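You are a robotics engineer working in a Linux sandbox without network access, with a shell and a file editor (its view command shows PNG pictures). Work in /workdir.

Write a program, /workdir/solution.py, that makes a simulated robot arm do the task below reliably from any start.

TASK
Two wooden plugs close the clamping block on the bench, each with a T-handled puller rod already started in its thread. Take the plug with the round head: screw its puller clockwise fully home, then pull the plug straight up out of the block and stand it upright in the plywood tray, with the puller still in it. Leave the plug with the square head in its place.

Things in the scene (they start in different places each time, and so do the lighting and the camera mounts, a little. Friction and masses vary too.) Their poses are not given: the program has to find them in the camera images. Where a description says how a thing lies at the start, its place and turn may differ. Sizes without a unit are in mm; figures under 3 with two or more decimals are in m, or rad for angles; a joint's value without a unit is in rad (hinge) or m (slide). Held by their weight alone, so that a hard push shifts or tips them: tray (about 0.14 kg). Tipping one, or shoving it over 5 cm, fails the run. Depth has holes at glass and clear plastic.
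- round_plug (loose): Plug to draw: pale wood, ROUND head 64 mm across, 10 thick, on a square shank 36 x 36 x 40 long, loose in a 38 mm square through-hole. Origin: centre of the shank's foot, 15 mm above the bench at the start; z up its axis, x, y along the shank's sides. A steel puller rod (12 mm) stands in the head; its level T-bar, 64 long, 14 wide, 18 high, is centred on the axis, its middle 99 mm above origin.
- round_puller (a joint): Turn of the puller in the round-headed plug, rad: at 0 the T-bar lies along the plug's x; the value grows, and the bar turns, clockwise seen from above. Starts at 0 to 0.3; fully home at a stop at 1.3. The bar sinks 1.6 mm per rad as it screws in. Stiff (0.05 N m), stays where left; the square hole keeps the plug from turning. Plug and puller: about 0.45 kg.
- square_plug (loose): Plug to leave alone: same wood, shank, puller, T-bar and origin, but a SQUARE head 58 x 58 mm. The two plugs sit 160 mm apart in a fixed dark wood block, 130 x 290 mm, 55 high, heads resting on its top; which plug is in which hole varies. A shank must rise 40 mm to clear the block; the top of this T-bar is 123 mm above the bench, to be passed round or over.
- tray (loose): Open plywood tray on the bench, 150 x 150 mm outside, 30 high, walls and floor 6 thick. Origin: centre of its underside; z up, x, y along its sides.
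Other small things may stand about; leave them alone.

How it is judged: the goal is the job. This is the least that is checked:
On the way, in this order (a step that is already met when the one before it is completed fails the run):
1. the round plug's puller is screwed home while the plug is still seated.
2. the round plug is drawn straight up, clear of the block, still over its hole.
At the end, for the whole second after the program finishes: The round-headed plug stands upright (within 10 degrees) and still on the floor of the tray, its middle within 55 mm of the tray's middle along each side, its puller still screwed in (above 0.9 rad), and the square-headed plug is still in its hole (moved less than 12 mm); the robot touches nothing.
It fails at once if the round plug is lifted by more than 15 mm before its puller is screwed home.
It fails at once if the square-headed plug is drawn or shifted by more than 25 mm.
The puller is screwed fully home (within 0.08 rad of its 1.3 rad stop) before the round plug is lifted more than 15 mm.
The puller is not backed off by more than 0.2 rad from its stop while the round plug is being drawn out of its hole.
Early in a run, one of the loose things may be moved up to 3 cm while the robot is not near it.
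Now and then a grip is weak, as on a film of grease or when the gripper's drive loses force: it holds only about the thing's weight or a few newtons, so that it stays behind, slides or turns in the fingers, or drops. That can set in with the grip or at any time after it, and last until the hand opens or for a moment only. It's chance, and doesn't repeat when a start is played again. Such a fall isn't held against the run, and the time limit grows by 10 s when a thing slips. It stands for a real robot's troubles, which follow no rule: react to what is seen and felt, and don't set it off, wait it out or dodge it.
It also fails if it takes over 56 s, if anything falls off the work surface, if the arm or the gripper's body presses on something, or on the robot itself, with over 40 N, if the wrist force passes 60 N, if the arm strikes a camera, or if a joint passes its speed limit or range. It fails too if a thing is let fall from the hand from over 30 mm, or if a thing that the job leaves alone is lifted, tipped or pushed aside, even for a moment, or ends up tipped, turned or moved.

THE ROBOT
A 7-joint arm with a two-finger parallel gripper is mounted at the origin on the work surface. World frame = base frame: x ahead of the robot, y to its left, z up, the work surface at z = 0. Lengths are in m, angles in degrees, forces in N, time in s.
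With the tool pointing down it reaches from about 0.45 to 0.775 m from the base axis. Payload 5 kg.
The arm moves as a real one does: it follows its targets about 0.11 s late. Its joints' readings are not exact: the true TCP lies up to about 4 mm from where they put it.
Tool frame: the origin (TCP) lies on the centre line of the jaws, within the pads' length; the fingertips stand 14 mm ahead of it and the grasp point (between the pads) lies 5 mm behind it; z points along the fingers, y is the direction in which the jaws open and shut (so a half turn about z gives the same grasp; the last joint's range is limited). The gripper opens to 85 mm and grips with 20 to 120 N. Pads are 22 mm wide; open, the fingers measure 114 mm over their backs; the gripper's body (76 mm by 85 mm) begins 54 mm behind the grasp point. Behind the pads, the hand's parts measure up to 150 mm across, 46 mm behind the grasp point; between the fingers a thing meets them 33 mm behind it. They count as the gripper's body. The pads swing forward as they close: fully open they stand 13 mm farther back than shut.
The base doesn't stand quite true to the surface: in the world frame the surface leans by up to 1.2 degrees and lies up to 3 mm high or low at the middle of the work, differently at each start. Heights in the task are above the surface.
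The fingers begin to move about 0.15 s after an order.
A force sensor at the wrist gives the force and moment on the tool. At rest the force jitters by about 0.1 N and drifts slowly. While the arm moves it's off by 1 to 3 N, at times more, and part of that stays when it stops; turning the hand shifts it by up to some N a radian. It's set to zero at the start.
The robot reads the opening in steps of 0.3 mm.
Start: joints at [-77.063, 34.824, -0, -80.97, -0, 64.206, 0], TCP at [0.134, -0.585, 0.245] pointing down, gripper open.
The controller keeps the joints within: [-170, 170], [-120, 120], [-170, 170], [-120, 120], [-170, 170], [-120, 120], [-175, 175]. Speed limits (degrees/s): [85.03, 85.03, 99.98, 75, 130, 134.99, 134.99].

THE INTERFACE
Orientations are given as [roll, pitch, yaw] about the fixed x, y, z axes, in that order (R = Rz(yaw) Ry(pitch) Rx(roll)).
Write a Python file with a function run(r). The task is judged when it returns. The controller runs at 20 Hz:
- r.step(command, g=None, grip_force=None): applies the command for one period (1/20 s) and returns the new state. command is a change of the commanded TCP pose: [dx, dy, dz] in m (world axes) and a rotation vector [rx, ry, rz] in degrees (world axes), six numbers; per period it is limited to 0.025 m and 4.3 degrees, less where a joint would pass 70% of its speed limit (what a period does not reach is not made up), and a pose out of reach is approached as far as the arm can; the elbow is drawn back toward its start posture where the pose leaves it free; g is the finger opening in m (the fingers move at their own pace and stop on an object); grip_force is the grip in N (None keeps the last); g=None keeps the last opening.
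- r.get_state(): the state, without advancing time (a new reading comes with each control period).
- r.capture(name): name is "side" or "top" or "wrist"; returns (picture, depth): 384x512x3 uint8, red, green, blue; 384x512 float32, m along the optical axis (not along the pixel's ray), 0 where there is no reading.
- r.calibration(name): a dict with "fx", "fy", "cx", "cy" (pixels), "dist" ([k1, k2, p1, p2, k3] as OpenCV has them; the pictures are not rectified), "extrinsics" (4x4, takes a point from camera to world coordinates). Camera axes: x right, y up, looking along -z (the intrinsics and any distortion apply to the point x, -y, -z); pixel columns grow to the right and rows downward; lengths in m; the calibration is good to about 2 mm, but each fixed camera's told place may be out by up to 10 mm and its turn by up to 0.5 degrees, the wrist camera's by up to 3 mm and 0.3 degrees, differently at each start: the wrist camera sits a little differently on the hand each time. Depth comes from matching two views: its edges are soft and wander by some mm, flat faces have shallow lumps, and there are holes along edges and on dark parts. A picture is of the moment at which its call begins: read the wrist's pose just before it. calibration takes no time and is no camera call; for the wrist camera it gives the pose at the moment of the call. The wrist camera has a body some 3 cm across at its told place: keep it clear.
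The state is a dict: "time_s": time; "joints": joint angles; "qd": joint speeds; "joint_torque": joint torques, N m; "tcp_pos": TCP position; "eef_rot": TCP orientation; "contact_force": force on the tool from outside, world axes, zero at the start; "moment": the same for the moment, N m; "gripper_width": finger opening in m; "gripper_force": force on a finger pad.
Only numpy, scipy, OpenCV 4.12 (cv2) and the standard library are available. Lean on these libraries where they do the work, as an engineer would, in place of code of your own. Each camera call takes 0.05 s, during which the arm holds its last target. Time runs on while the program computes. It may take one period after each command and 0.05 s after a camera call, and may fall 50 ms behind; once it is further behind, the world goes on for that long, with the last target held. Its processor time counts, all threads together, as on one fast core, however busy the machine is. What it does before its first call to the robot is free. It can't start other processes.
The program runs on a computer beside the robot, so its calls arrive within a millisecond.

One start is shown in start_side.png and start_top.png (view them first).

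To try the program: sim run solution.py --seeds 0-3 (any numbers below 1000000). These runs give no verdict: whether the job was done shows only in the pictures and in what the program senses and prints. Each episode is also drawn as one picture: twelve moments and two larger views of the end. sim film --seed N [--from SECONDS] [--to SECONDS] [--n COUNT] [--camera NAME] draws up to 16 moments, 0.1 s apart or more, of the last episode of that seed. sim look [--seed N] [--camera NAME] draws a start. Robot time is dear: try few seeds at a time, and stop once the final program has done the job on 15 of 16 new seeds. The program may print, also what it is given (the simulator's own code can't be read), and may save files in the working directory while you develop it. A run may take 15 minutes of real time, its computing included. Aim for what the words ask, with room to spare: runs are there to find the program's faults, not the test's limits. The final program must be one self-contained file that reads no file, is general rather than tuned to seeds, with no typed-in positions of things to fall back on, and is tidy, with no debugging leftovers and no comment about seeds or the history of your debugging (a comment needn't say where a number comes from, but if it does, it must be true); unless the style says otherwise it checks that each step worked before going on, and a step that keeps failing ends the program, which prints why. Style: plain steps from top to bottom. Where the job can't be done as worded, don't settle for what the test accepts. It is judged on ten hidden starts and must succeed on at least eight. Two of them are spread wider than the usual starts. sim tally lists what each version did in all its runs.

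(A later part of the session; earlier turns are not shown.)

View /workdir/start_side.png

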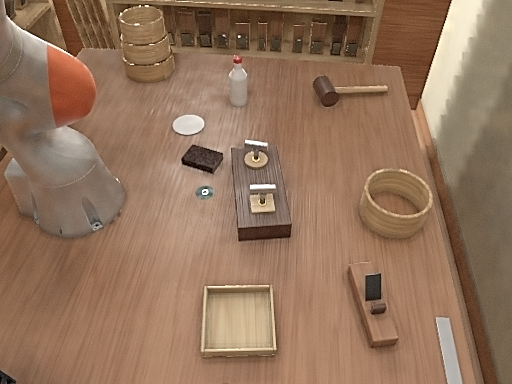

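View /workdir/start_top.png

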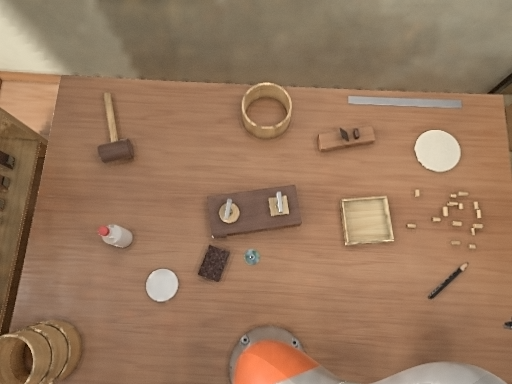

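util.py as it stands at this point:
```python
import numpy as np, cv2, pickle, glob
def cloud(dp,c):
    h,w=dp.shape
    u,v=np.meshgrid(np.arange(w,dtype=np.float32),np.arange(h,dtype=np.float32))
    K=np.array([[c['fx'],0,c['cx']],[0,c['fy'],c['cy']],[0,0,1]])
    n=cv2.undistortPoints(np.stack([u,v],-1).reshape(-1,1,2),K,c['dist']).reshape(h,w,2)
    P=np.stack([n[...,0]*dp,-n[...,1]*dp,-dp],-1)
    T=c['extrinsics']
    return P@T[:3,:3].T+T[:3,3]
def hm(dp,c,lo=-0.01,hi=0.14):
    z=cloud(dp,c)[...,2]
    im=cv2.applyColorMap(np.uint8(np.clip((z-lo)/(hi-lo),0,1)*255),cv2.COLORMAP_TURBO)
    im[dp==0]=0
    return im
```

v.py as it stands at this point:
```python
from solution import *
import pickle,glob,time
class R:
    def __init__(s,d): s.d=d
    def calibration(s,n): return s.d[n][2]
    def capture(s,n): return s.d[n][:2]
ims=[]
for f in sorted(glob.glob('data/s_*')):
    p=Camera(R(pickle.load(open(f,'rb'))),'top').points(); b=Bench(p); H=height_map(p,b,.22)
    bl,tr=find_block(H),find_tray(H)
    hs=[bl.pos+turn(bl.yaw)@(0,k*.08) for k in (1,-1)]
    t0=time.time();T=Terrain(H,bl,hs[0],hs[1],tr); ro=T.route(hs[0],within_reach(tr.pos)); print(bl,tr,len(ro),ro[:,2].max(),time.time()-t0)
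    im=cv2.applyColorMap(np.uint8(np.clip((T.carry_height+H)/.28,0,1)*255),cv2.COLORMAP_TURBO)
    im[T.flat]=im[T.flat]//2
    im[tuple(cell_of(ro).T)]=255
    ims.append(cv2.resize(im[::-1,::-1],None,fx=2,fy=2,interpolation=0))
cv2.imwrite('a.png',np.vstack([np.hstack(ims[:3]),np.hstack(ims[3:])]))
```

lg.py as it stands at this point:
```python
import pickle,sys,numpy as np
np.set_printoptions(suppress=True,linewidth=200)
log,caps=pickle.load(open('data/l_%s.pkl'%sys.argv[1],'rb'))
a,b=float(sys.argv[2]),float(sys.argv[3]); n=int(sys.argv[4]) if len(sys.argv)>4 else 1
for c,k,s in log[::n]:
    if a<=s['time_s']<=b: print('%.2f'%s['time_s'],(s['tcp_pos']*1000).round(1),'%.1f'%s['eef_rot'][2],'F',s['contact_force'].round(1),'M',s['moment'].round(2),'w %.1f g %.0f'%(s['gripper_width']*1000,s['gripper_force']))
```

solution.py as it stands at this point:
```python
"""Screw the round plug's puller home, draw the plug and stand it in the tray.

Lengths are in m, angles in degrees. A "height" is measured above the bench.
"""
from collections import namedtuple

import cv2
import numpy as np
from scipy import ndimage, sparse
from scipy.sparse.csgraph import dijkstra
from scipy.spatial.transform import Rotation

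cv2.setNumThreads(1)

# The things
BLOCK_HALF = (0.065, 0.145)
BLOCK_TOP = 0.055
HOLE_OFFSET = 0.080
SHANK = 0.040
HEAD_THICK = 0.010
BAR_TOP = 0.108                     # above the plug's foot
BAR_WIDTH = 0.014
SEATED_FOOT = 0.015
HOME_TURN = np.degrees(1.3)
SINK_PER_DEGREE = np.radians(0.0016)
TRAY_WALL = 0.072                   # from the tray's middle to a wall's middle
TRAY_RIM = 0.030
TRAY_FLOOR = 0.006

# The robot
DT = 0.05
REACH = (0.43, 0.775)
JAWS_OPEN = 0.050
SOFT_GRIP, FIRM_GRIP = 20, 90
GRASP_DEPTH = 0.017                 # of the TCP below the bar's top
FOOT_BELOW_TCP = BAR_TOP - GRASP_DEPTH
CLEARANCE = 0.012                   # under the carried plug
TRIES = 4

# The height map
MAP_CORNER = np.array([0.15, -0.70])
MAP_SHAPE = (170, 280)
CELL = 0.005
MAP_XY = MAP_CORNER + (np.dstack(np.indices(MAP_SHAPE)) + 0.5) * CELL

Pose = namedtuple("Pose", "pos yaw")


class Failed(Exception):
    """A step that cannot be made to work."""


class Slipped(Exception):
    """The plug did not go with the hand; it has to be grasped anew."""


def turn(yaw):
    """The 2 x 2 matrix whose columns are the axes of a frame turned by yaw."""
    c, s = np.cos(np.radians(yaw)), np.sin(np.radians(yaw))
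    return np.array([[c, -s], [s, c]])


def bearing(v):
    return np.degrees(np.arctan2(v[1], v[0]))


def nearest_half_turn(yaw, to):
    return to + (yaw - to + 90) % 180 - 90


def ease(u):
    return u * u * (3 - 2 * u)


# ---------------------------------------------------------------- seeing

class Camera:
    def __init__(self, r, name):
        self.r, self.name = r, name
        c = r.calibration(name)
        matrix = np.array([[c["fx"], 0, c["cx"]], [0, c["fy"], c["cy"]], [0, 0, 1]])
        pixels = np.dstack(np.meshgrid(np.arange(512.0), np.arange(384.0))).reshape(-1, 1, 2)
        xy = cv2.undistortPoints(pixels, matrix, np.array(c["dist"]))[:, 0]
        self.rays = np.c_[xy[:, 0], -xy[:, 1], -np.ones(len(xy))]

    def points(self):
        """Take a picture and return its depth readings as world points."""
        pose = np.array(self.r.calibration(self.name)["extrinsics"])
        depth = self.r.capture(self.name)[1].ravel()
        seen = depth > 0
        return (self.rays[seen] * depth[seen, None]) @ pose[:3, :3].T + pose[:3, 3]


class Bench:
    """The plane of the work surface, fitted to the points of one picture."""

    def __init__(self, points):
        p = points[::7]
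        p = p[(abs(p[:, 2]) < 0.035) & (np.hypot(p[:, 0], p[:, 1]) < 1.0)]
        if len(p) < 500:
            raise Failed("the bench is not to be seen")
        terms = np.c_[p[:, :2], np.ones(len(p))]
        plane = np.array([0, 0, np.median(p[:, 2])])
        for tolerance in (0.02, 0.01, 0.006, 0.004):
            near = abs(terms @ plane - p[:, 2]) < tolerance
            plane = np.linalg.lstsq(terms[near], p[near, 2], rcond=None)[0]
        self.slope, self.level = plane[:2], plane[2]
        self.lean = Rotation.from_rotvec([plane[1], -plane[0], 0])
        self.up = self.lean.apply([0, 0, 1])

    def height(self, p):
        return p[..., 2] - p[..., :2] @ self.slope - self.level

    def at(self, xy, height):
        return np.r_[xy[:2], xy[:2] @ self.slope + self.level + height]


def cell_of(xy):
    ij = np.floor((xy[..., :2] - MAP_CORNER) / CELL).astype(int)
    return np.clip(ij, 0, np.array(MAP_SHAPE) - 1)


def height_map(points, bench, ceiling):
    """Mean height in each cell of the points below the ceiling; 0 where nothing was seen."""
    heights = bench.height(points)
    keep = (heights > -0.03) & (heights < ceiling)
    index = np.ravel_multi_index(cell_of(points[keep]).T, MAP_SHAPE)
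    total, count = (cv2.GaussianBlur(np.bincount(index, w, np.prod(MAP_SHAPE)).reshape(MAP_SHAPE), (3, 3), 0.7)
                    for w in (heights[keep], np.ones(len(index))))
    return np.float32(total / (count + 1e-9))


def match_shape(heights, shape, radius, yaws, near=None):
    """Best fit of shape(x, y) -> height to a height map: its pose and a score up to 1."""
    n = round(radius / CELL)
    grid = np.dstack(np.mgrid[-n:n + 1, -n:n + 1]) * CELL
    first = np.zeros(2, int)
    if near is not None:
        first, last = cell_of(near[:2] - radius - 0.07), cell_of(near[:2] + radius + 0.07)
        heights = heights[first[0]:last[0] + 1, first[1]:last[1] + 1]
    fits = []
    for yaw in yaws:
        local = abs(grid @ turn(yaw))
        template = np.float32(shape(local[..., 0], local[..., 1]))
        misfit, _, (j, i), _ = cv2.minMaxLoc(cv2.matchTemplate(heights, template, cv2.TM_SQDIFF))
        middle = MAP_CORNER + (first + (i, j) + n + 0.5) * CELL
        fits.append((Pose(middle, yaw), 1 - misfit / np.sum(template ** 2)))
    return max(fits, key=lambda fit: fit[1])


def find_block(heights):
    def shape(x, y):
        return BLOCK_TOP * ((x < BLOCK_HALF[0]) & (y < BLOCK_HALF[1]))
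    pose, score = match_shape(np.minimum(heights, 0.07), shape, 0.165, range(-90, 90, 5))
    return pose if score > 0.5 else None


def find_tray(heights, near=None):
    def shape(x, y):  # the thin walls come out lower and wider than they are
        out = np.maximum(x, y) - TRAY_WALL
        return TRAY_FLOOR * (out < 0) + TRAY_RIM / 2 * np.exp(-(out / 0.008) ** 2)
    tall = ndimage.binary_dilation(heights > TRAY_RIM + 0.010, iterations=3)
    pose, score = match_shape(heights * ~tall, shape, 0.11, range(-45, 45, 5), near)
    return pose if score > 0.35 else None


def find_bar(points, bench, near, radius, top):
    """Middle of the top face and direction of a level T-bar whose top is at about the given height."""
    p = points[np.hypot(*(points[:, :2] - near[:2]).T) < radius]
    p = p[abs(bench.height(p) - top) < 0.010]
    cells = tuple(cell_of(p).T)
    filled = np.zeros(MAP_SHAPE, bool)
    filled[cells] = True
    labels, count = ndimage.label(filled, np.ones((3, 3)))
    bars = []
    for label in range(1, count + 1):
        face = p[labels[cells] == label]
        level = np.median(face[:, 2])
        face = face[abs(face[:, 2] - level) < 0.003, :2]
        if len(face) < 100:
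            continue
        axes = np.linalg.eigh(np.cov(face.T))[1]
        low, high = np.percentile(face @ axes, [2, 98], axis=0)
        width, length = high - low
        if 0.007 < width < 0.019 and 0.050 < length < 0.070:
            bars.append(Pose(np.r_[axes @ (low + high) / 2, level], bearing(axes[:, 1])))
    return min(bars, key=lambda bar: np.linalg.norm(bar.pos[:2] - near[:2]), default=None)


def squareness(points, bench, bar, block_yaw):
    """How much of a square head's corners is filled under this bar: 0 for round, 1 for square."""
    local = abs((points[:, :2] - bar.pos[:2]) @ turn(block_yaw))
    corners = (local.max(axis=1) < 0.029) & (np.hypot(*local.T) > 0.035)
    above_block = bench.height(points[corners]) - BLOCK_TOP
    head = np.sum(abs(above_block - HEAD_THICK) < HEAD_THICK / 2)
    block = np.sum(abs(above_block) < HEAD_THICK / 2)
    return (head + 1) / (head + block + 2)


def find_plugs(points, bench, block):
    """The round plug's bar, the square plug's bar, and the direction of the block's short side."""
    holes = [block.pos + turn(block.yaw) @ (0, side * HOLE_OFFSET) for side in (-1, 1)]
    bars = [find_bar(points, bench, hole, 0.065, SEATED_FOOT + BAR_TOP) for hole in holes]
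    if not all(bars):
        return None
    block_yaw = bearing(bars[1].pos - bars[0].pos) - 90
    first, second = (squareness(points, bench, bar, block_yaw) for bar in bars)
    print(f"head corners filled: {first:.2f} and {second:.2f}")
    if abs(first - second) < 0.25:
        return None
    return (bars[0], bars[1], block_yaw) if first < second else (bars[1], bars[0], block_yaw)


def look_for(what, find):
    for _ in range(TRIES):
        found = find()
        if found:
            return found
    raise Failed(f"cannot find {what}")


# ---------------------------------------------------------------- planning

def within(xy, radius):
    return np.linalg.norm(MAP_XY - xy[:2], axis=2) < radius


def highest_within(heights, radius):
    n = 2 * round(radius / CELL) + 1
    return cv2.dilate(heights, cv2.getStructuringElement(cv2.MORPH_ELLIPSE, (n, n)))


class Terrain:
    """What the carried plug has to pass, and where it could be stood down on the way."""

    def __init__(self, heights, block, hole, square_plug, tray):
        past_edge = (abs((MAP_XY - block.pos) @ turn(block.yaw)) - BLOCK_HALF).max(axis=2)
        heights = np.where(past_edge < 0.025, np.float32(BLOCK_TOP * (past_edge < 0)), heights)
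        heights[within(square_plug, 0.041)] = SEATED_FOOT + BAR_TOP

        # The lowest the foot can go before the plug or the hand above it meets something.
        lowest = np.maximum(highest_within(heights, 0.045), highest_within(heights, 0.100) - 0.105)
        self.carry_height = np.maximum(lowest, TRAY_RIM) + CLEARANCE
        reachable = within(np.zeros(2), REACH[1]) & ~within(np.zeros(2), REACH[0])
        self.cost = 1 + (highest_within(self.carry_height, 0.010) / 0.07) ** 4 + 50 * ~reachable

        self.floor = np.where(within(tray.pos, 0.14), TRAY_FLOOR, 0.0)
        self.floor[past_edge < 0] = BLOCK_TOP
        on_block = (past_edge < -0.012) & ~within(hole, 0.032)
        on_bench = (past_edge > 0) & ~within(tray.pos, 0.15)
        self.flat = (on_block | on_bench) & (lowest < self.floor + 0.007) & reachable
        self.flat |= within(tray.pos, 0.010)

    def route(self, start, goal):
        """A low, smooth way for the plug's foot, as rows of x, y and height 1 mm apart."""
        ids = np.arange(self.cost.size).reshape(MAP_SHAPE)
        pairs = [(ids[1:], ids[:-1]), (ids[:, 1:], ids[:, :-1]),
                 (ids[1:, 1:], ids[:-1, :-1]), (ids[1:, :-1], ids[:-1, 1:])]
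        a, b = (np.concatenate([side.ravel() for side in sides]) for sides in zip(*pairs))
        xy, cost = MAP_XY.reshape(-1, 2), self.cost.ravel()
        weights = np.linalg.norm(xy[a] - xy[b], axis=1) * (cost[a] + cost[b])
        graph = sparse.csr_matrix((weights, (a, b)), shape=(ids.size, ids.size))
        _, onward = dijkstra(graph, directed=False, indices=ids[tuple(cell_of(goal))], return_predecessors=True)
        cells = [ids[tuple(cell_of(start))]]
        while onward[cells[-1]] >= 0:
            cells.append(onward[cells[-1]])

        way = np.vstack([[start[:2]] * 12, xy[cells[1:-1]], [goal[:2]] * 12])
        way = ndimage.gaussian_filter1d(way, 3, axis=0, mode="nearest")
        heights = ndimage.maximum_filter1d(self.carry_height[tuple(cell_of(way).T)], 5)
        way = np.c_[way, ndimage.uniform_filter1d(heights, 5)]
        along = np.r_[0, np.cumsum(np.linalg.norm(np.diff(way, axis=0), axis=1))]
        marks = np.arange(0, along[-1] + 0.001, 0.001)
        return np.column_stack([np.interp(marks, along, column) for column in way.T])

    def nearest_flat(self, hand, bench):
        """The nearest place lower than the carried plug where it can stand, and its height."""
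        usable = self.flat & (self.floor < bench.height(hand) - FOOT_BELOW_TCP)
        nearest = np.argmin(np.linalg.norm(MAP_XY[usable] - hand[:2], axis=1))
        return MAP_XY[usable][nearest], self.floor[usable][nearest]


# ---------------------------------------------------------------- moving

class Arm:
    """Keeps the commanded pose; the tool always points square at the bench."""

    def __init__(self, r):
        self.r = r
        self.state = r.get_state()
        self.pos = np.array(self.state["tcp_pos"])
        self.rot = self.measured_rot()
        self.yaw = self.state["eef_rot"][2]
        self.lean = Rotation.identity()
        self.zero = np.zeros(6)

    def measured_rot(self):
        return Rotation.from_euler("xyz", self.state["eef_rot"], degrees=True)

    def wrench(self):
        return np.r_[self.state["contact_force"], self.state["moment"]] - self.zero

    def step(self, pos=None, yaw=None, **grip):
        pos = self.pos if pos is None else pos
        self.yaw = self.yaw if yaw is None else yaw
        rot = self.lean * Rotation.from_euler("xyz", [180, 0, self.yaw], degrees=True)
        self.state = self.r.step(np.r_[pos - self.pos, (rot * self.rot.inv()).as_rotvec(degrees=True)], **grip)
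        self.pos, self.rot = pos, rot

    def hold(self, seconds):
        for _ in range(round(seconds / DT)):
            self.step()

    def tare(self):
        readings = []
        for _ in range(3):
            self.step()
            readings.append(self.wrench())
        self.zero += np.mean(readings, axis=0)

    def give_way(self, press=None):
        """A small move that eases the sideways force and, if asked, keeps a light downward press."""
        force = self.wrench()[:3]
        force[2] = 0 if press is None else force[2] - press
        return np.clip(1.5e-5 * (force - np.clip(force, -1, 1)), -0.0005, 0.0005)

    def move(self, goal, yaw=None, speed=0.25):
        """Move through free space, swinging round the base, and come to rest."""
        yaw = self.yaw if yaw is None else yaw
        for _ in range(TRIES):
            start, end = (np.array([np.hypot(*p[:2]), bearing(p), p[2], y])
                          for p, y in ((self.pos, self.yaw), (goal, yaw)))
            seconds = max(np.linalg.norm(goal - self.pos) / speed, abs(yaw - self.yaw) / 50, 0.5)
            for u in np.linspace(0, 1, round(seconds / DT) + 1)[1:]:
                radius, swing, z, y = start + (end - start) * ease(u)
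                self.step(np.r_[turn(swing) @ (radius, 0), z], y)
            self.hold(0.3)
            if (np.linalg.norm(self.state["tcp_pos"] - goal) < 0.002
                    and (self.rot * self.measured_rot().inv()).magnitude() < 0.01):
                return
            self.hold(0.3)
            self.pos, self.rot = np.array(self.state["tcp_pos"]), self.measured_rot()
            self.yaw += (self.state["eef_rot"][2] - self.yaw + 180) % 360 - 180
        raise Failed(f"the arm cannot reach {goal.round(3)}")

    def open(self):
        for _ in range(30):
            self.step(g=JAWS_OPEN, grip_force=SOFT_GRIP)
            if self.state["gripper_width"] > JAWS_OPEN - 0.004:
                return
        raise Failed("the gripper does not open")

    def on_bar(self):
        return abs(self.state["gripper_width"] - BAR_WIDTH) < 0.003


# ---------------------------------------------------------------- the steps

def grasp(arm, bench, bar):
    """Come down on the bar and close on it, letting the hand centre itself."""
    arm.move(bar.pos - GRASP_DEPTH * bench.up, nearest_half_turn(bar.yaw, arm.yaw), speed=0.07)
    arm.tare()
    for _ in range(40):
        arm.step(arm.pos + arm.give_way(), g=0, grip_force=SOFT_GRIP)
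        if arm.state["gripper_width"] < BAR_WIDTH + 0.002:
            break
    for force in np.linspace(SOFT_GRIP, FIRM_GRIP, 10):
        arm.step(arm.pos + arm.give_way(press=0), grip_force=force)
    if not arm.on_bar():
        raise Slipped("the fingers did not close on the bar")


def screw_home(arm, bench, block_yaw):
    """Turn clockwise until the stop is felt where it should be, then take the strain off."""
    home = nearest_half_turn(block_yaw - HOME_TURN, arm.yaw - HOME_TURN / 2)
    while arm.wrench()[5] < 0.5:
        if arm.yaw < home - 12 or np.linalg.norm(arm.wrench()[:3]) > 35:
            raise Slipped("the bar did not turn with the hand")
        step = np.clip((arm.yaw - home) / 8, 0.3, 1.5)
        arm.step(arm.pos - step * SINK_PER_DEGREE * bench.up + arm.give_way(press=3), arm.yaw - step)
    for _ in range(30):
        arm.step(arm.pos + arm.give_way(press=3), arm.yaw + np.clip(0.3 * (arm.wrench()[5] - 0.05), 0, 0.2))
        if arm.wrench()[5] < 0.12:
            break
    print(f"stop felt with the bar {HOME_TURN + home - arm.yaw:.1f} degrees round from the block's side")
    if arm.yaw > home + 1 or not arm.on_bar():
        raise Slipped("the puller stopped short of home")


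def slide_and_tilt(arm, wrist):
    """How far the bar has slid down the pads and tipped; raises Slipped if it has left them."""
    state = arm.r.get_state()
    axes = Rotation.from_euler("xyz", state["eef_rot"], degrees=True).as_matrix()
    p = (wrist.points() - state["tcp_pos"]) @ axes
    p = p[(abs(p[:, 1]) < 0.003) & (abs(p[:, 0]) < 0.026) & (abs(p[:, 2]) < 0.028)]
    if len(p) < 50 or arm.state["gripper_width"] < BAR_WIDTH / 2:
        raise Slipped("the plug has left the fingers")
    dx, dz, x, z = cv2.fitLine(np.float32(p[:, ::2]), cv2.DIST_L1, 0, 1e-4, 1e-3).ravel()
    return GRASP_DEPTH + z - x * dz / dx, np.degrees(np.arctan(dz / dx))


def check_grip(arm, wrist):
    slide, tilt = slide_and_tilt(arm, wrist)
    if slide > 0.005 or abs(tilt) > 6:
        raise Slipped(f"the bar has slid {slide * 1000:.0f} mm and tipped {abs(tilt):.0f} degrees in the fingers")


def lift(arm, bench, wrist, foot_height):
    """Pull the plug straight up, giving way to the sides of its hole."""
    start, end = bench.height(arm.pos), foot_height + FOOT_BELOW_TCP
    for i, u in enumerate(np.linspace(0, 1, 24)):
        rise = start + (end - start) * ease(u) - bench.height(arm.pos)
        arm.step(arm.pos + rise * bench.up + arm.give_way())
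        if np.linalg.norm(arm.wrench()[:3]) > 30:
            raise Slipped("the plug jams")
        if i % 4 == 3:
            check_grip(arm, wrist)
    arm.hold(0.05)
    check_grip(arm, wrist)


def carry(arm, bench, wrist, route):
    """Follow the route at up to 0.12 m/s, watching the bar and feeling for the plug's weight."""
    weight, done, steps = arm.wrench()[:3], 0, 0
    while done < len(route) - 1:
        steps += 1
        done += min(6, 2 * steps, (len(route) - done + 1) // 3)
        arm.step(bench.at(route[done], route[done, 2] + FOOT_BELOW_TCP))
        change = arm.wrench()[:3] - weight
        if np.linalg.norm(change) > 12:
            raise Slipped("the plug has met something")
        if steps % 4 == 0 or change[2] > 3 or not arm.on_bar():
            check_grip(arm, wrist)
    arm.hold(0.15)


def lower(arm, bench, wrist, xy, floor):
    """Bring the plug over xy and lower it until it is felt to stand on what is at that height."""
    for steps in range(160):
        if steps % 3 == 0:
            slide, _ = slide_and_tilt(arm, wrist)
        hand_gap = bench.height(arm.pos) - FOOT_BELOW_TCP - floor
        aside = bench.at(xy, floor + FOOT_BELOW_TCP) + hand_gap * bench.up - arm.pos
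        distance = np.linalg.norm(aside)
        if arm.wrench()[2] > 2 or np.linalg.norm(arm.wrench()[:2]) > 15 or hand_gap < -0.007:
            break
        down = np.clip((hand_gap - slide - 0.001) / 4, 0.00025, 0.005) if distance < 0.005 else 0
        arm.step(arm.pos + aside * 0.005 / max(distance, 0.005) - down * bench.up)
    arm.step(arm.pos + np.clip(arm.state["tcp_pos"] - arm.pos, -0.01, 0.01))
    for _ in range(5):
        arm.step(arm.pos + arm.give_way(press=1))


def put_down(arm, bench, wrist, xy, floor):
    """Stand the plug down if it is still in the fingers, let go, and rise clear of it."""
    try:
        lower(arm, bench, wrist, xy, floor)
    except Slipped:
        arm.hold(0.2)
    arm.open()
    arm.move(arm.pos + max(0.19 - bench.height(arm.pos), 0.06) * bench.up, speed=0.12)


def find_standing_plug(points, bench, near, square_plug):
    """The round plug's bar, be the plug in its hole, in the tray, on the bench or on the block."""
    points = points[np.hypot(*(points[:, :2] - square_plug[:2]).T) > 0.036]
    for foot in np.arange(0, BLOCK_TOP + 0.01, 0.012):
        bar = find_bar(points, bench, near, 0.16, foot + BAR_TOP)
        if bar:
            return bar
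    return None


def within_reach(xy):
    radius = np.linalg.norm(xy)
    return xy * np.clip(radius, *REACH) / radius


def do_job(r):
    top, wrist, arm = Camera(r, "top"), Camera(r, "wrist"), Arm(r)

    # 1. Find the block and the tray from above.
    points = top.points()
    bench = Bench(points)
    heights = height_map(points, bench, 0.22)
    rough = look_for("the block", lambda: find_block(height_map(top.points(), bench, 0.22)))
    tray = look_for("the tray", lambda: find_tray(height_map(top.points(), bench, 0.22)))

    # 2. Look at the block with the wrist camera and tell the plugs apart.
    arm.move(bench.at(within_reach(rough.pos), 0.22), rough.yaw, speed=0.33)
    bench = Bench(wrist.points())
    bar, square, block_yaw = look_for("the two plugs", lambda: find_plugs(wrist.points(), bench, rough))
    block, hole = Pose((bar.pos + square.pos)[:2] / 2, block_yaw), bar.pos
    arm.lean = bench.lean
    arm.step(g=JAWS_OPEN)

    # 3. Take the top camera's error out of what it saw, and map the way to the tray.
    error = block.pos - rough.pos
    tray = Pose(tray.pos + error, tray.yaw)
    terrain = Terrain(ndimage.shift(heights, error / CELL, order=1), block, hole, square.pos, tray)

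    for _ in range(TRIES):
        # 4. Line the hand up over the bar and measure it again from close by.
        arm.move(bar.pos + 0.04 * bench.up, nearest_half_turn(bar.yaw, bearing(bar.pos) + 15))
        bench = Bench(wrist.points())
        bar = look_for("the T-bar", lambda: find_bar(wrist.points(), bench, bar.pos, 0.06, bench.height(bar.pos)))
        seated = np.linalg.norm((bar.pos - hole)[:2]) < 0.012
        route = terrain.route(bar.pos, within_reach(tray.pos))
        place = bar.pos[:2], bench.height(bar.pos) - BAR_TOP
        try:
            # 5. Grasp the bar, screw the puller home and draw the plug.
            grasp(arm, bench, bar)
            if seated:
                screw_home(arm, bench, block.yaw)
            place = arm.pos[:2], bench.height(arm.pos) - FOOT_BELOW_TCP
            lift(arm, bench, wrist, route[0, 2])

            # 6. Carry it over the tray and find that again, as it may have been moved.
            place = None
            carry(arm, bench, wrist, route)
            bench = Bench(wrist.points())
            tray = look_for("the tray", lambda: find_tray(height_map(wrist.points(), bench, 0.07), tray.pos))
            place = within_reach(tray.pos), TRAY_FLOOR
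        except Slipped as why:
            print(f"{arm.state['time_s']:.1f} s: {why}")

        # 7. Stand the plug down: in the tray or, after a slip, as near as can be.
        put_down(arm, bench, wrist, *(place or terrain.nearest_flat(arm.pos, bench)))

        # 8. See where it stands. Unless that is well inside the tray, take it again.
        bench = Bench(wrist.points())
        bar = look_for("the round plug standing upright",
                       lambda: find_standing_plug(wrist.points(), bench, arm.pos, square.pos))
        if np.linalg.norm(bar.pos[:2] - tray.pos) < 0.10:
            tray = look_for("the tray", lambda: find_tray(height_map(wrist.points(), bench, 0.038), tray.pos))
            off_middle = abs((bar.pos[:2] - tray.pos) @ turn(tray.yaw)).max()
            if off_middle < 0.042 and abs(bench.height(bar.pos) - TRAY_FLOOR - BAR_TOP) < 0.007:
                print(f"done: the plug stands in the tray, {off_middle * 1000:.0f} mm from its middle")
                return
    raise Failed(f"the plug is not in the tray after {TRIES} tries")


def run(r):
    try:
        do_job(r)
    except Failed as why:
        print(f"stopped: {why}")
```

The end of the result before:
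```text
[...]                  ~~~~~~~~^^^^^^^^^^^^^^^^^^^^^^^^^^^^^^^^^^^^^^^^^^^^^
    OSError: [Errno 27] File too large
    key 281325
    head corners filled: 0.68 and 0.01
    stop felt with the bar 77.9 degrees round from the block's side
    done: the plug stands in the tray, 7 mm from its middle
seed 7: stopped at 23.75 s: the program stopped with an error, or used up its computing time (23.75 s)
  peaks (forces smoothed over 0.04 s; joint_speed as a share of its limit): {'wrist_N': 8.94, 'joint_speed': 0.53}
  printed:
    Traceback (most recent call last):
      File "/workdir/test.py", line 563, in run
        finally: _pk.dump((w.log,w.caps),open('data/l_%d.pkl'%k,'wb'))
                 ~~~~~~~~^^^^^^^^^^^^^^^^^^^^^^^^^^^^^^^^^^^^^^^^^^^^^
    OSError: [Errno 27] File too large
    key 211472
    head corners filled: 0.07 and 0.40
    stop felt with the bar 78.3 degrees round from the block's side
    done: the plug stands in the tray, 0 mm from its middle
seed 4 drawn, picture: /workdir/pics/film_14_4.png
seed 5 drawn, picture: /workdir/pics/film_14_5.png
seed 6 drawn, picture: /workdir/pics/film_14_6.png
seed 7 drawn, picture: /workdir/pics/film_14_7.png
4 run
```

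```bash
cd /workdir; rm -f data/l_239261.pkl data/l_281325.pkl data/l_211472.pkl
sed -i 's/s.caps.append((n,o\[0\],o\[1\],c,st))/s.caps.append((n,cv2.imencode(".jpg",o[0])[1],cv2.imencode(".png",np.uint16(o[1]*5000))[1],c,st))/' wrap.txt
python3 - <<'E'
s=open('wrap.txt').read()
s=s.replace("    finally: _pk.dump((w.log,w.caps),open('data/l_%d.pkl'%k,'wb'))","""    finally:
        _pk.dump((w.log,len(w.caps)),open('data/l_%d.pkl'%k,'wb'))
        for i in range(0,len(w.caps),40): _pk.dump(w.caps[i:i+40],open('data/c_%d_%03d.pkl'%(k,i),'wb'))""")
open('wrap.txt','w').write(s)
open('util.py','a').write('''
def load(k):
    log,caps=pickle.load(open('data/l_%s.pkl'%k,'rb'))
    if isinstance(caps,int):
        caps=[(n,cv2.imdecode(a,1),np.float32(cv2.imdecode(b,-1)/5000),c,s) for i in range(0,caps,40) for n,a,b,c,s in pickle.load(open('data/c_%s_%03d.pkl'%(k,i),'rb'))]
    return log,caps
''')
s=open('cp.py').read().replace("pickle.load(open('data/l_%s.pkl'%sys.argv[1],'rb'))","load(sys.argv[1])");open('cp.py','w').write(s)
s=open('solution.py').read()
a=s.index('def squareness');b=s.index('def find_plugs')
s=s[:a]+'''def squareness(points, bench, bar, block_yaw):
    """Near 1 for a square head under this bar, near 0 for a round one.

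    A square head fills a ring at the round head's rim on its diagonals but not on its sides.
    """
    local = abs((points[:, :2] - bar.pos[:2]) @ turn(block_yaw))
    above_block = bench.height(points) - BLOCK_TOP
    ring = (abs(np.hypot(*local.T) - HEAD_RADIUS) < 0.003) & (abs(above_block - HEAD_THICK / 2) < HEAD_THICK)
    on_head = above_block[ring] > HEAD_THICK / 2
    off_diagonal = abs(bearing(local[ring].T) - 45)
    diagonals, sides = (on_head[part].sum() / max(part.sum(), 1) for part in (off_diagonal < 12, off_diagonal > 30))
    return diagonals - sides


'''+s[b:]
s=s.replace("HEAD_THICK = 0.010\n","HEAD_RADIUS = 0.032\nHEAD_THICK = 0.010\n").replace("head corners filled","squareness of the heads").replace("SHANK = 0.040\n","")
open('solution.py','w').write(s)
E
cat > v.py <<'E'
from solution import *
from util import *
class R:
    def __init__(s,d): s.d=d
    def calibration(s,n): return s.d[2]
    def capture(s,n): return s.d[:2]
P=lambda d:Camera(R(d),'x').points()
sets=[(d['top'],d['block']) for d in (pickle.load(open(f,'rb')) for f in glob.glob('data/w_*'))]
c=load(230324)[1];sets.append((c[0][1:4],c[1][1:4]))
c=load(242845)[1];sets+= [(c[0][1:4],c[i][1:4]) for i in (3,4)]
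for t,w in sets:
    p=P(t);bl=find_block(height_map(p,Bench(p),.22));p=P(w);find_plugs(p,Bench(p),bl)
E
python3 v.py; python3 lg.py 242845 11.5 19 1
```

View /workdir/pics/film_14_5.png

```text
squareness of the heads: -0.14 and 0.76
squareness of the heads: 0.09 and 0.71
squareness of the heads: -0.09 and 0.71
squareness of the heads: -0.00 and 0.80
squareness of the heads: -0.15 and 0.71
squareness of the heads: -0.14 and 0.70
11.50 [611.4  10.7 104.3] -80.5 F [ 1.7 -0.7 -8.1] M [-0.2  -0.45  0.12] w 12.9 g 88
11.60 [611.5  10.7 105.9] -80.5 F [ 1.1 -0.8 -7.8] M [-0.21 -0.38  0.11] w 12.9 g 88
11.65 [611.5  10.7 106.8] -80.5 F [ 1.8 -0.7 -8.2] M [-0.22 -0.49  0.11] w 12.9 g 88
11.70 [611.5  10.7 108.5] -80.5 F [ 1.6 -0.6 -8.2] M [-0.21 -0.48  0.11] w 12.9 g 88
11.75 [611.5  10.8 110.6] -80.5 F [ 1.6 -0.4 -7.8] M [-0.2  -0.42  0.1 ] w 12.9 g 88
11.85 [611.6  10.8 114.9] -80.5 F [ 0.6 -0.9 -7. ] M [-0.19 -0.23  0.1 ] w 12.9 g 88
11.90 [611.6  10.8 116.7] -80.5 F [ 0.9 -1.1 -7.7] M [-0.17 -0.43  0.1 ] w 12.9 g 88
11.95 [611.6  10.8 119.3] -80.5 F [ 1.2 -0.7 -6.6] M [-0.17 -0.39  0.09] w 12.9 g 88
12.00 [611.7  10.9 122.5] -80.5 F [ 1.2 -1.1 -6.6] M [-0.18 -0.31  0.08] w 12.9 g 88
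12.10 [611.9  10.8 128.1] -80.5 F [ 0.3 -0.7 -6.5] M [-0.15 -0.13  0.07] w 12.9 g 88
12.15 [611.7  10.9 130.1] -80.5 F [ 0.8 -0.5 -7.3] M [-0.13 -0.34  0.06] w 12.9 g 88
12.20 [611.8  10.9 133.1] -80.5 F [ 1.  -0.1 -6.8] M [-0.14 -0.3   0.05] w 12.9 g 88
12.25 [611.9  11.  136.5] -80.5 F [ 0.8  0.4 -6.5] M [-0.13 -0.19  0.04] w 12.9 g 88
12.35 [612.   10.9 142. ] -80.5 F [ 0.6 -0.3 -5.2] M [-0.11 -0.04  0.02] w 12.9 g 88
12.40 [611.9  11.  143.9] -80.5 F [ 0.4 -0.6 -6.2] M [-0.06 -0.07  0.  ] w 12.9 g 88
12.45 [611.9  11.  146.4] -80.5 F [-0.1 -0.1 -5.7] M [-0.03 -0.02  0.  ] w 12.9 g 88
12.50 [612.   11.  149.1] -80.5 F [-0.3 -0.4 -5.2] M [-0.02 -0.03 -0.  ] w 12.9 g 88
12.60 [612.1  11.1 153.1] -80.5 F [ 0.1  0.3 -5.3] M [-0.   -0.05 -0.  ] w 12.9 g 88
12.65 [612.1  11.1 154.3] -80.5 F [ 0.2  0.3 -5.7] M [ 0.   -0.01 -0.  ] w 12.9 g 88
12.70 [612.1  11.1 155.7] -80.5 F [-0.1  0.3 -5.2] M [-0.01 -0.02  0.  ] w 12.9 g 88
12.75 [612.1  11.1 156.9] -80.5 F [-0.5  0.2 -4.8] M [-0.01 -0.03  0.  ] w 12.9 g 88
12.85 [612.2  11.1 158.1] -80.5 F [-0.1  0.  -5.2] M [-0.01 -0.02  0.01] w 12.9 g 88
12.95 [612.1  11.  158.2] -80.5 F [-0.2 -0.1 -5.5] M [-0.01 -0.02  0.  ] w 12.9 g 88
13.00 [612.1  11.1 158.2] -80.5 F [ 1.5  1.1 -5.5] M [ 0.08 -0.18 -0.  ] w 12.9 g 88
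13.05 [611.   10.4 158.2] -80.5 F [ 1.9  2.2 -5.2] M [ 0.17 -0.22 -0.01] w 12.9 g 88
13.10 [608.3   7.8 158.2] -80.5 F [ 1.2  1.7 -5.5] M [ 0.11 -0.13 -0.  ] w 12.9 g 88
13.20 [601.9   1.6 158.4] -80.5 F [ 0.6  0.2 -5.8] M [-0.05 -0.05  0.  ] w 12.9 g 88
13.25 [599.4  -0.8 158.5] -80.5 F [ 1.1  1.9 -5.5] M [ 0.12 -0.15 -0.01] w 12.9 g 88
13.30 [595.8  -4.2 158.5] -80.5 F [ 0.3  1.4 -5.1] M [ 0.05 -0.07 -0.01] w 12.9 g 88
13.35 [591.7  -8.2 158.6] -80.5 F [-1.2  0.9 -4.8] M [ 0.01 -0.04 -0.  ] w 12.9 g 88
13.45 [584.9 -15.2 158.7] -80.6 F [ 0.5 -0.1 -5.2] M [-0.06 -0.04  0.  ] w 12.9 g 88
13.50 [582.3 -17.6 158.8] -80.5 F [ 0.7  1.5 -5.5] M [ 0.12 -0.14 -0.  ] w 12.9 g 88
13.55 [578.8 -21.1 158.9] -80.5 F [ 0.6  0.5 -5.3] M [ 0.05 -0.07  0.  ] w 12.9 g 88
13.60 [574.7 -25.2 158.9] -80.5 F [-0.2  0.3 -5.9] M [ 0.01 -0.04  0.  ] w 12.9 g 88
13.70 [567.9 -32.1 159.1] -80.6 F [-0.1  0.3 -5.6] M [-0.05 -0.03 -0.  ] w 12.9 g 88
13.75 [565.3 -34.5 159.2] -80.5 F [ 0.9  0.9 -5.5] M [ 0.12 -0.14  0.  ] w 12.9 g 88
13.80 [561.7 -38.  159.2] -80.5 F [ 0.4  0.1 -5.6] M [ 0.05 -0.07 -0.  ] w 12.9 g 88
13.85 [557.7 -42.1 159.3] -80.5 F [ 0.3 -0.  -5.5] M [ 0.01 -0.04 -0.  ] w 12.9 g 88
13.95 [550.9 -49.1 159.4] -80.6 F [ 0.1 -0.3 -5.8] M [-0.05 -0.03 -0.  ] w 12.9 g 88
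14.00 [548.4 -51.5 159.5] -80.5 F [ 1.   1.9 -5.2] M [ 0.12 -0.15 -0.  ] w 12.9 g 88
14.05 [544.8 -55.  159.5] -80.5 F [ 0.5  1.3 -5.4] M [ 0.05 -0.07 -0.  ] w 12.9 g 88
14.10 [540.8 -59.1 159.6] -80.5 F [ 0.7  1.2 -5.8] M [ 0.   -0.04 -0.  ] w 12.9 g 88
14.20 [533.9 -66.  159.7] -80.6 F [ 0.  -0.4 -5.4] M [-0.04 -0.04 -0.  ] w 12.9 g 88
14.25 [531.3 -68.5 159.8] -80.5 F [ 1.4  1.  -5.7] M [ 0.12 -0.15 -0.  ] w 12.9 g 88
14.30 [527.7 -71.9 159.9] -80.5 F [-0.   0.8 -6.2] M [ 0.04 -0.08 -0.  ] w 12.9 g 88
14.35 [523.7 -75.9 159.9] -80.5 F [-0.6  0.  -4.8] M [-0.   -0.01 -0.  ] w 12.9 g 88
14.45 [516.9 -82.3 158.6] -80.6 F [-0.2 -1.  -3.8] M [-0.04  0.02  0.  ] w 12.9 g 88
14.50 [514.8 -84.2 157.1] -80.5 F [ 1.   0.3 -3. ] M [ 0.08 -0.13 -0.  ] w 12.9 g 88
14.55 [511.7 -86.9 154.3] -80.5 F [ 0.3  0.5 -4.4] M [ 0.02 -0.06  0.  ] w 12.9 g 88
14.60 [508.2 -89.9 151. ] -80.5 F [-0.3 -0.4 -5. ] M [-0.01 -0.04  0.  ] w 12.9 g 88
14.70 [502.1 -94.8 145.2] -80.6 F [-0.8  0.1 -5.8] M [-0.02  0.01 -0.  ] w 12.9 g 88
14.75 [500.  -96.5 143. ] -80.5 F [ 1.4  0.8 -4.6] M [ 0.07 -0.14 -0.01] w 12.9 g 88
14.80 [497.  -99.  140.1] -80.5 F [ 0.8 -0.1 -5.7] M [ 0.04 -0.12 -0.  ] w 12.9 g 88
14.85 [ 493.1 -101.9  137.5] -80.5 F [ 0.8 -0.1 -7.1] M [ 0.04 -0.08  0.01] w 12.9 g 88
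14.95 [ 485.8 -107.5  135.9] -80.6 F [-0.1  0.1 -5.9] M [-0.02 -0.04 -0.  ] w 12.9 g 88
15.00 [ 483.1 -109.7  135.8] -80.5 F [ 1.4  1.  -5.5] M [ 0.1  -0.16 -0.  ] w 12.9 g 88
15.05 [ 479.2 -112.8  135.8] -80.5 F [ 0.5  0.6 -5.7] M [ 0.04 -0.08 -0.  ] w 12.9 g 88
15.10 [ 474.9 -116.5  135.9] -80.5 F [-0.   0.7 -5.8] M [ 0.02 -0.03  0.01] w 12.9 g 88
15.20 [ 467.5 -122.9  136. ] -80.6 F [ 0.3 -0.1 -5.7] M [-0.02 -0.03 -0.  ] w 12.9 g 88
15.25 [ 464.9 -125.1  136.1] -80.5 F [ 1.6  0.8 -5. ] M [ 0.11 -0.15  0.  ] w 12.9 g 88
15.30 [ 461.1 -128.5  136.2] -80.5 F [ 1.1  1.1 -5.4] M [ 0.04 -0.08 -0.  ] w 12.9 g 88
15.35 [ 456.8 -132.3  136.2] -80.5 F [ 0.7 -0.8 -5.9] M [ 0.   -0.04  0.  ] w 12.9 g 88
15.45 [ 449.4 -138.5  136.3] -80.6 F [-0.3 -0.1 -5. ] M [-0.04  0.    0.  ] w 12.9 g 88
15.50 [ 447.  -140.5  136.4] -80.5 F [ 0.2  0.5 -5.4] M [ 0.01 -0.06 -0.01] w 12.9 g 88
15.55 [ 444.1 -142.6  136.5] -80.5 F [-0.6 -0.8 -5.7] M [-0.06  0.03  0.  ] w 12.9 g 88
15.60 [ 441.7 -144.2  136.5] -80.5 F [-0.7 -0.2 -5.3] M [-0.06  0.06 -0.  ] w 12.9 g 88
15.70 [ 439.4 -145.8  136.5] -80.5 F [-0.4 -0.2 -5.3] M [-0.02  0.01 -0.01] w 12.9 g 88
15.75 [ 438.7 -146.1  136.6] -80.5 F [-0.1  0.2 -5.4] M [ 0.01 -0.04 -0.  ] w 12.9 g 88
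15.80 [ 438.  -146.4  136.6] -80.5 F [-0.5  0.  -5.4] M [-0.02  0.01  0.  ] w 12.9 g 88
15.85 [ 437.5 -146.7  136.6] -80.5 F [-0.5 -0.2 -5.3] M [-0.02  0.01  0.  ] w 12.9 g 88
15.90 [ 437.3 -146.7  136.6] -80.5 F [-0.2 -0.1 -5.3] M [-0.01 -0.   -0.  ] w 12.9 g 88
16.10 [ 437.3 -146.7  136.6] -80.5 F [-2.5  0.1 -5.3] M [ 0.01  0.21 -0.01] w 12.9 g 88
16.15 [ 439.1 -146.8  136.6] -80.5 F [-2.4 -0.  -5.3] M [-0.01  0.2   0.  ] w 12.9 g 88
16.20 [ 443.  -146.9  136.5] -80.5 F [-1.6  0.3 -5.6] M [-0.01  0.06  0.  ] w 12.9 g 88
16.30 [ 450.7 -147.1  136.5] -80.5 F [-0.4 -0.3 -5.5] M [-0.01 -0.01 -0.  ] w 12.9 g 88
16.35 [ 453.5 -147.2  136.3] -80.5 F [-0.   0.1 -3.7] M [ 0.01 -0.04 -0.  ] w 12.9 g 88
16.40 [ 456.2 -147.3  134.4] -80.5 F [ 1.6 -0.1 -3.4] M [-0.01 -0.18  0.  ] w 12.9 g 88
16.50 [ 457.4 -147.4  127.9] -80.5 F [-0.3  0.2 -4.8] M [0.03 0.   0.01] w 12.9 g 88
16.55 [ 457.6 -147.4  124.9] -80.5 F [ 0.2 -1.  -3.9] M [-0.01 -0.04  0.  ] w 12.9 g 88
16.60 [ 457.6 -147.4  120.7] -80.5 F [ 0.5 -1.3 -5.5] M [-0.   -0.03 -0.  ] w 12.9 g 88
16.70 [ 457.4 -147.4  113.7] -80.5 F [ 0.3 -0.1 -6. ] M [ 0.01  0.01 -0.  ] w 12.9 g 88
16.75 [ 457.4 -147.4  111.5] -80.5 F [ 0.2 -0.  -5.3] M [-0.01 -0.03 -0.  ] w 12.9 g 88
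16.80 [ 457.4 -147.4  109.2] -80.5 F [-0.  -0.  -5.4] M [-0.01 -0.04 -0.  ] w 12.9 g 88
16.90 [ 457.4 -147.4  105.8] -80.5 F [-0.2  0.1 -5.4] M [-0.01 -0.01  0.01] w 12.9 g 88
16.95 [ 457.4 -147.4  104.8] -80.5 F [-0.   0.2 -5.1] M [-0.01 -0.03 -0.  ] w 12.9 g 88
17.00 [ 457.4 -147.4  103.8] -80.5 F [-0.1  0.  -5.5] M [-0.01 -0.02  0.  ] w 12.9 g 88
17.10 [ 457.3 -147.4  102.4] -80.5 F [-0.2  0.1 -5.6] M [-0.   -0.01  0.  ] w 12.9 g 88
17.15 [ 457.3 -147.4  102. ] -80.5 F [-0.1  0.1 -5.3] M [-0.01 -0.03  0.01] w 12.9 g 88
17.20 [ 457.4 -147.4  101.6] -80.5 F [-0.1  0.2 -5.2] M [-0.   -0.02 -0.  ] w 12.9 g 88
17.30 [ 457.4 -147.4  101. ] -80.5 F [-0.1  0.2 -5.4] M [-0.   -0.02 -0.  ] w 12.9 g 88
17.35 [ 457.3 -147.5  100.8] -80.5 F [-0.   0.1 -5.2] M [-0.   -0.02 -0.  ] w 12.9 g 88
17.40 [ 457.4 -147.4  100.6] -80.5 F [-0.   0.  -5.2] M [-0.   -0.02 -0.  ] w 12.9 g 88
17.50 [ 457.3 -147.5  100.2] -80.5 F [ 0.   0.1 -5.3] M [-0.   -0.02  0.  ] w 12.9 g 88
17.55 [ 457.3 -147.4  100.1] -80.5 F [ 0.   0.2 -5.3] M [-0.   -0.03 -0.  ] w 12.9 g 88
17.60 [ 457.4 -147.4   99.9] -80.5 F [ 0.1 -0.  -5.3] M [-0.   -0.02 -0.01] w 12.9 g 88
17.70 [ 457.3 -147.5   99.5] -80.5 F [ 0.1  0.2 -5.4] M [-0.   -0.02 -0.01] w 12.9 g 88
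17.75 [ 457.4 -147.4   99.3] -80.5 F [ 0.2  0.  -5.3] M [-0.   -0.03 -0.  ] w 12.9 g 88
17.80 [ 457.4 -147.5   99.1] -80.5 F [ 0.   0.1 -5.3] M [-0.   -0.02 -0.  ] w 12.9 g 88
17.90 [ 457.3 -147.4   98.7] -80.5 F [-0.1  0.3 -5.5] M [-0.   -0.02 -0.  ] w 12.9 g 88
17.95 [ 457.4 -147.4   98.6] -80.5 F [ 0.1  0.1 -5.3] M [-0.   -0.02 -0.  ] w 12.9 g 88
18.00 [ 457.4 -147.4   98.4] -80.5 F [ 0.   0.2 -5.3] M [-0.01 -0.02 -0.  ] w 12.9 g 88
18.10 [ 457.3 -147.5   98. ] -80.5 F [-0.  -0.  -5.3] M [-0.01 -0.01 -0.  ] w 12.9 g 88
18.15 [ 457.3 -147.5   97.9] -80.5 F [ 0.1  0.1 -5.2] M [-0.01 -0.03 -0.01] w 12.9 g 88
18.20 [ 457.3 -147.4   97.6] -80.5 F [ 0.1 -0.  -5.4] M [-0.01 -0.02  0.  ] w 12.9 g 88
18.30 [ 457.3 -147.5   97.2] -80.5 F [-0.2 -0.2 -5.7] M [-0.   -0.02  0.  ] w 12.9 g 88
18.35 [ 457.4 -147.4   97.1] -80.5 F [ 0.  -0.1 -5.5] M [-0.01 -0.03  0.  ] w 12.9 g 88
18.40 [ 457.3 -147.5   96.9] -80.5 F [-0.8 -0.5 -1. ] M [-0.11  0.1   0.01] w 12.9 g 88
18.50 [ 457.4 -147.6   96.7] -80.5 F [-2.8 -0.3 11.2] M [-0.04  0.63  0.  ] w 12.9 g 90
18.55 [ 457.5 -147.6   96.7] -80.5 F [-3.3 -0.3 15.7] M [-0.01  0.79  0.  ] w 12.9 g 91
18.60 [ 457.5 -147.6   96.8] -80.5 F [-2.5  0.2  9. ] M [0.07 0.57 0.  ] w 12.9 g 90
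18.65 [ 457.4 -147.6   96.9] -80.5 F [-1.1  0.1  1. ] M [0.08 0.21 0.  ] w 12.9 g 89
18.70 [ 457.3 -147.5   96.9] -80.5 F [-0.3  0.3 -3.8] M [ 0.08 -0.01 -0.  ] w 12.9 g 88
18.75 [ 457.2 -147.5   97. ] -80.5 F [ 0.1  0.1 -4.8] M [ 0.04 -0.07 -0.01] w 12.9 g 88
18.80 [ 457.2 -147.5   96.9] -80.5 F [ 0.2  0.  -4.4] M [ 0.03 -0.08 -0.  ] w 12.9 g 88
18.85 [ 457.2 -147.6   96.9] -80.5 F [ 0.  -0.1 -2.9] M [-0.   -0.05  0.  ] w 12.9 g 88
18.90 [ 457.2 -147.6   96.9] -80.5 F [-0.2 -0.2 -2.3] M [-0.   -0.05  0.  ] w 12.9 g 88
18.95 [ 457.3 -147.5   96.9] -80.5 F [-0.  -0.2 -2.1] M [-0.01 -0.05 -0.  ] w 12.9 g 88
19.00 [ 457.3 -147.5   96.9] -80.5 F [-0.1  0.1  0.1] M [ 0.01 -0.01  0.01] w 18.7 g 0
```

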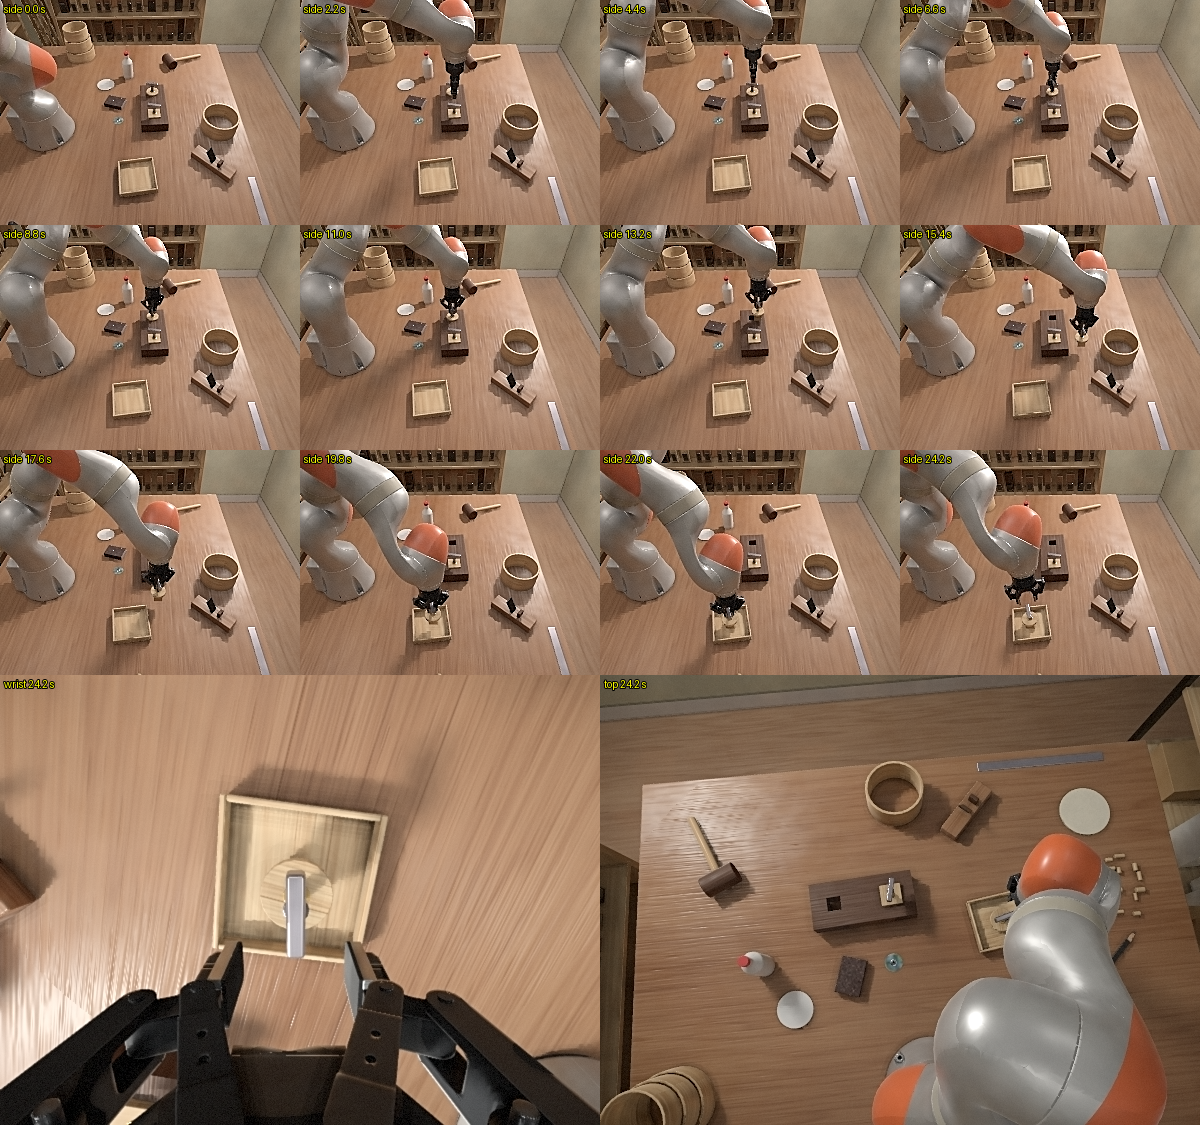

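```bash
cd /workdir; sed -i "s/^BAR_TOP = 0.108 .*/BAR_TOP = 0.106                     # above the plug's foot, with the puller home/" solution.py; cat solution.py wrap.txt > test.py; sim run test.py --seeds 8-13
```

```text
seed 8: ran (24.6 s)
  peaks (forces smoothed over 0.04 s; joint_speed as a share of its limit): {'wrist_N': 10.12, 'joint_speed': 0.51}
  printed:
    key 269095
    squareness of the heads: 0.69 and -0.07
    stop felt with the bar 77.8 degrees round from the block's side
    done: the plug stands in the tray, 1 mm from its middle
seed 9: ran (24.2 s)
  peaks (forces smoothed over 0.04 s; joint_speed as a share of its limit): {'wrist_N': 7.86, 'joint_speed': 0.49}
  printed:
    key 258028
    squareness of the heads: 0.80 and -0.00
    stop felt with the bar 77.8 degrees round from the block's side
    done: the plug stands in the tray, 1 mm from its middle
seed 10: ran (22.2 s)
  peaks (forces smoothed over 0.04 s; joint_speed as a share of its limit): {'wrist_N': 8.34, 'joint_speed': 0.51}
  printed:
    key 282498
    squareness of the heads: -0.07 and 0.70
    stop felt with the bar 78.2 degrees round from the block's side
    done: the plug stands in the tray, 4 mm from its middle
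seed 11: ran (23.9 s, 0.05 s of it while the program computed)
  peaks (forces smoothed over 0.04 s; joint_speed as a share of its limit): {'wrist_N': 8.58, 'joint_speed': 0.49}
  printed:
    key 224239
    squareness of the heads: 0.82 and -0.03
    stop felt with the bar 78.0 degrees round from the block's side
    done: the plug stands in the tray, 5 mm from its middle
seed 12: ran (23.7 s)
  peaks (forces smoothed over 0.04 s; joint_speed as a share of its limit): {'wrist_N': 10.2, 'joint_speed': 0.55}
  printed:
    key 230659
    squareness of the heads: -0.10 and 0.79
    stop felt with the bar 78.2 degrees round from the block's side
    done: the plug stands in the tray, 0 mm from its middle
seed 13: ran (23.45 s, 0.05 s of it while the program computed)
  peaks (forces smoothed over 0.04 s; joint_speed as a share of its limit): {'wrist_N': 9.37, 'joint_speed': 0.52}
  printed:
    key 277196
    squareness of the heads: -0.07 and 0.73
    stop felt with the bar 78.2 degrees round from the block's side
    done: the plug stands in the tray, 1 mm from its middle
seed 8 drawn, picture: /workdir/pics/film_20_8.png
seed 9 drawn, picture: /workdir/pics/film_20_9.png
seed 10 drawn, picture: /workdir/pics/film_20_10.png
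seed 11 drawn, picture: /workdir/pics/film_20_11.png
seed 12 drawn, picture: /workdir/pics/film_20_12.png
seed 13 drawn, picture: /workdir/pics/film_20_13.png
6 run
```

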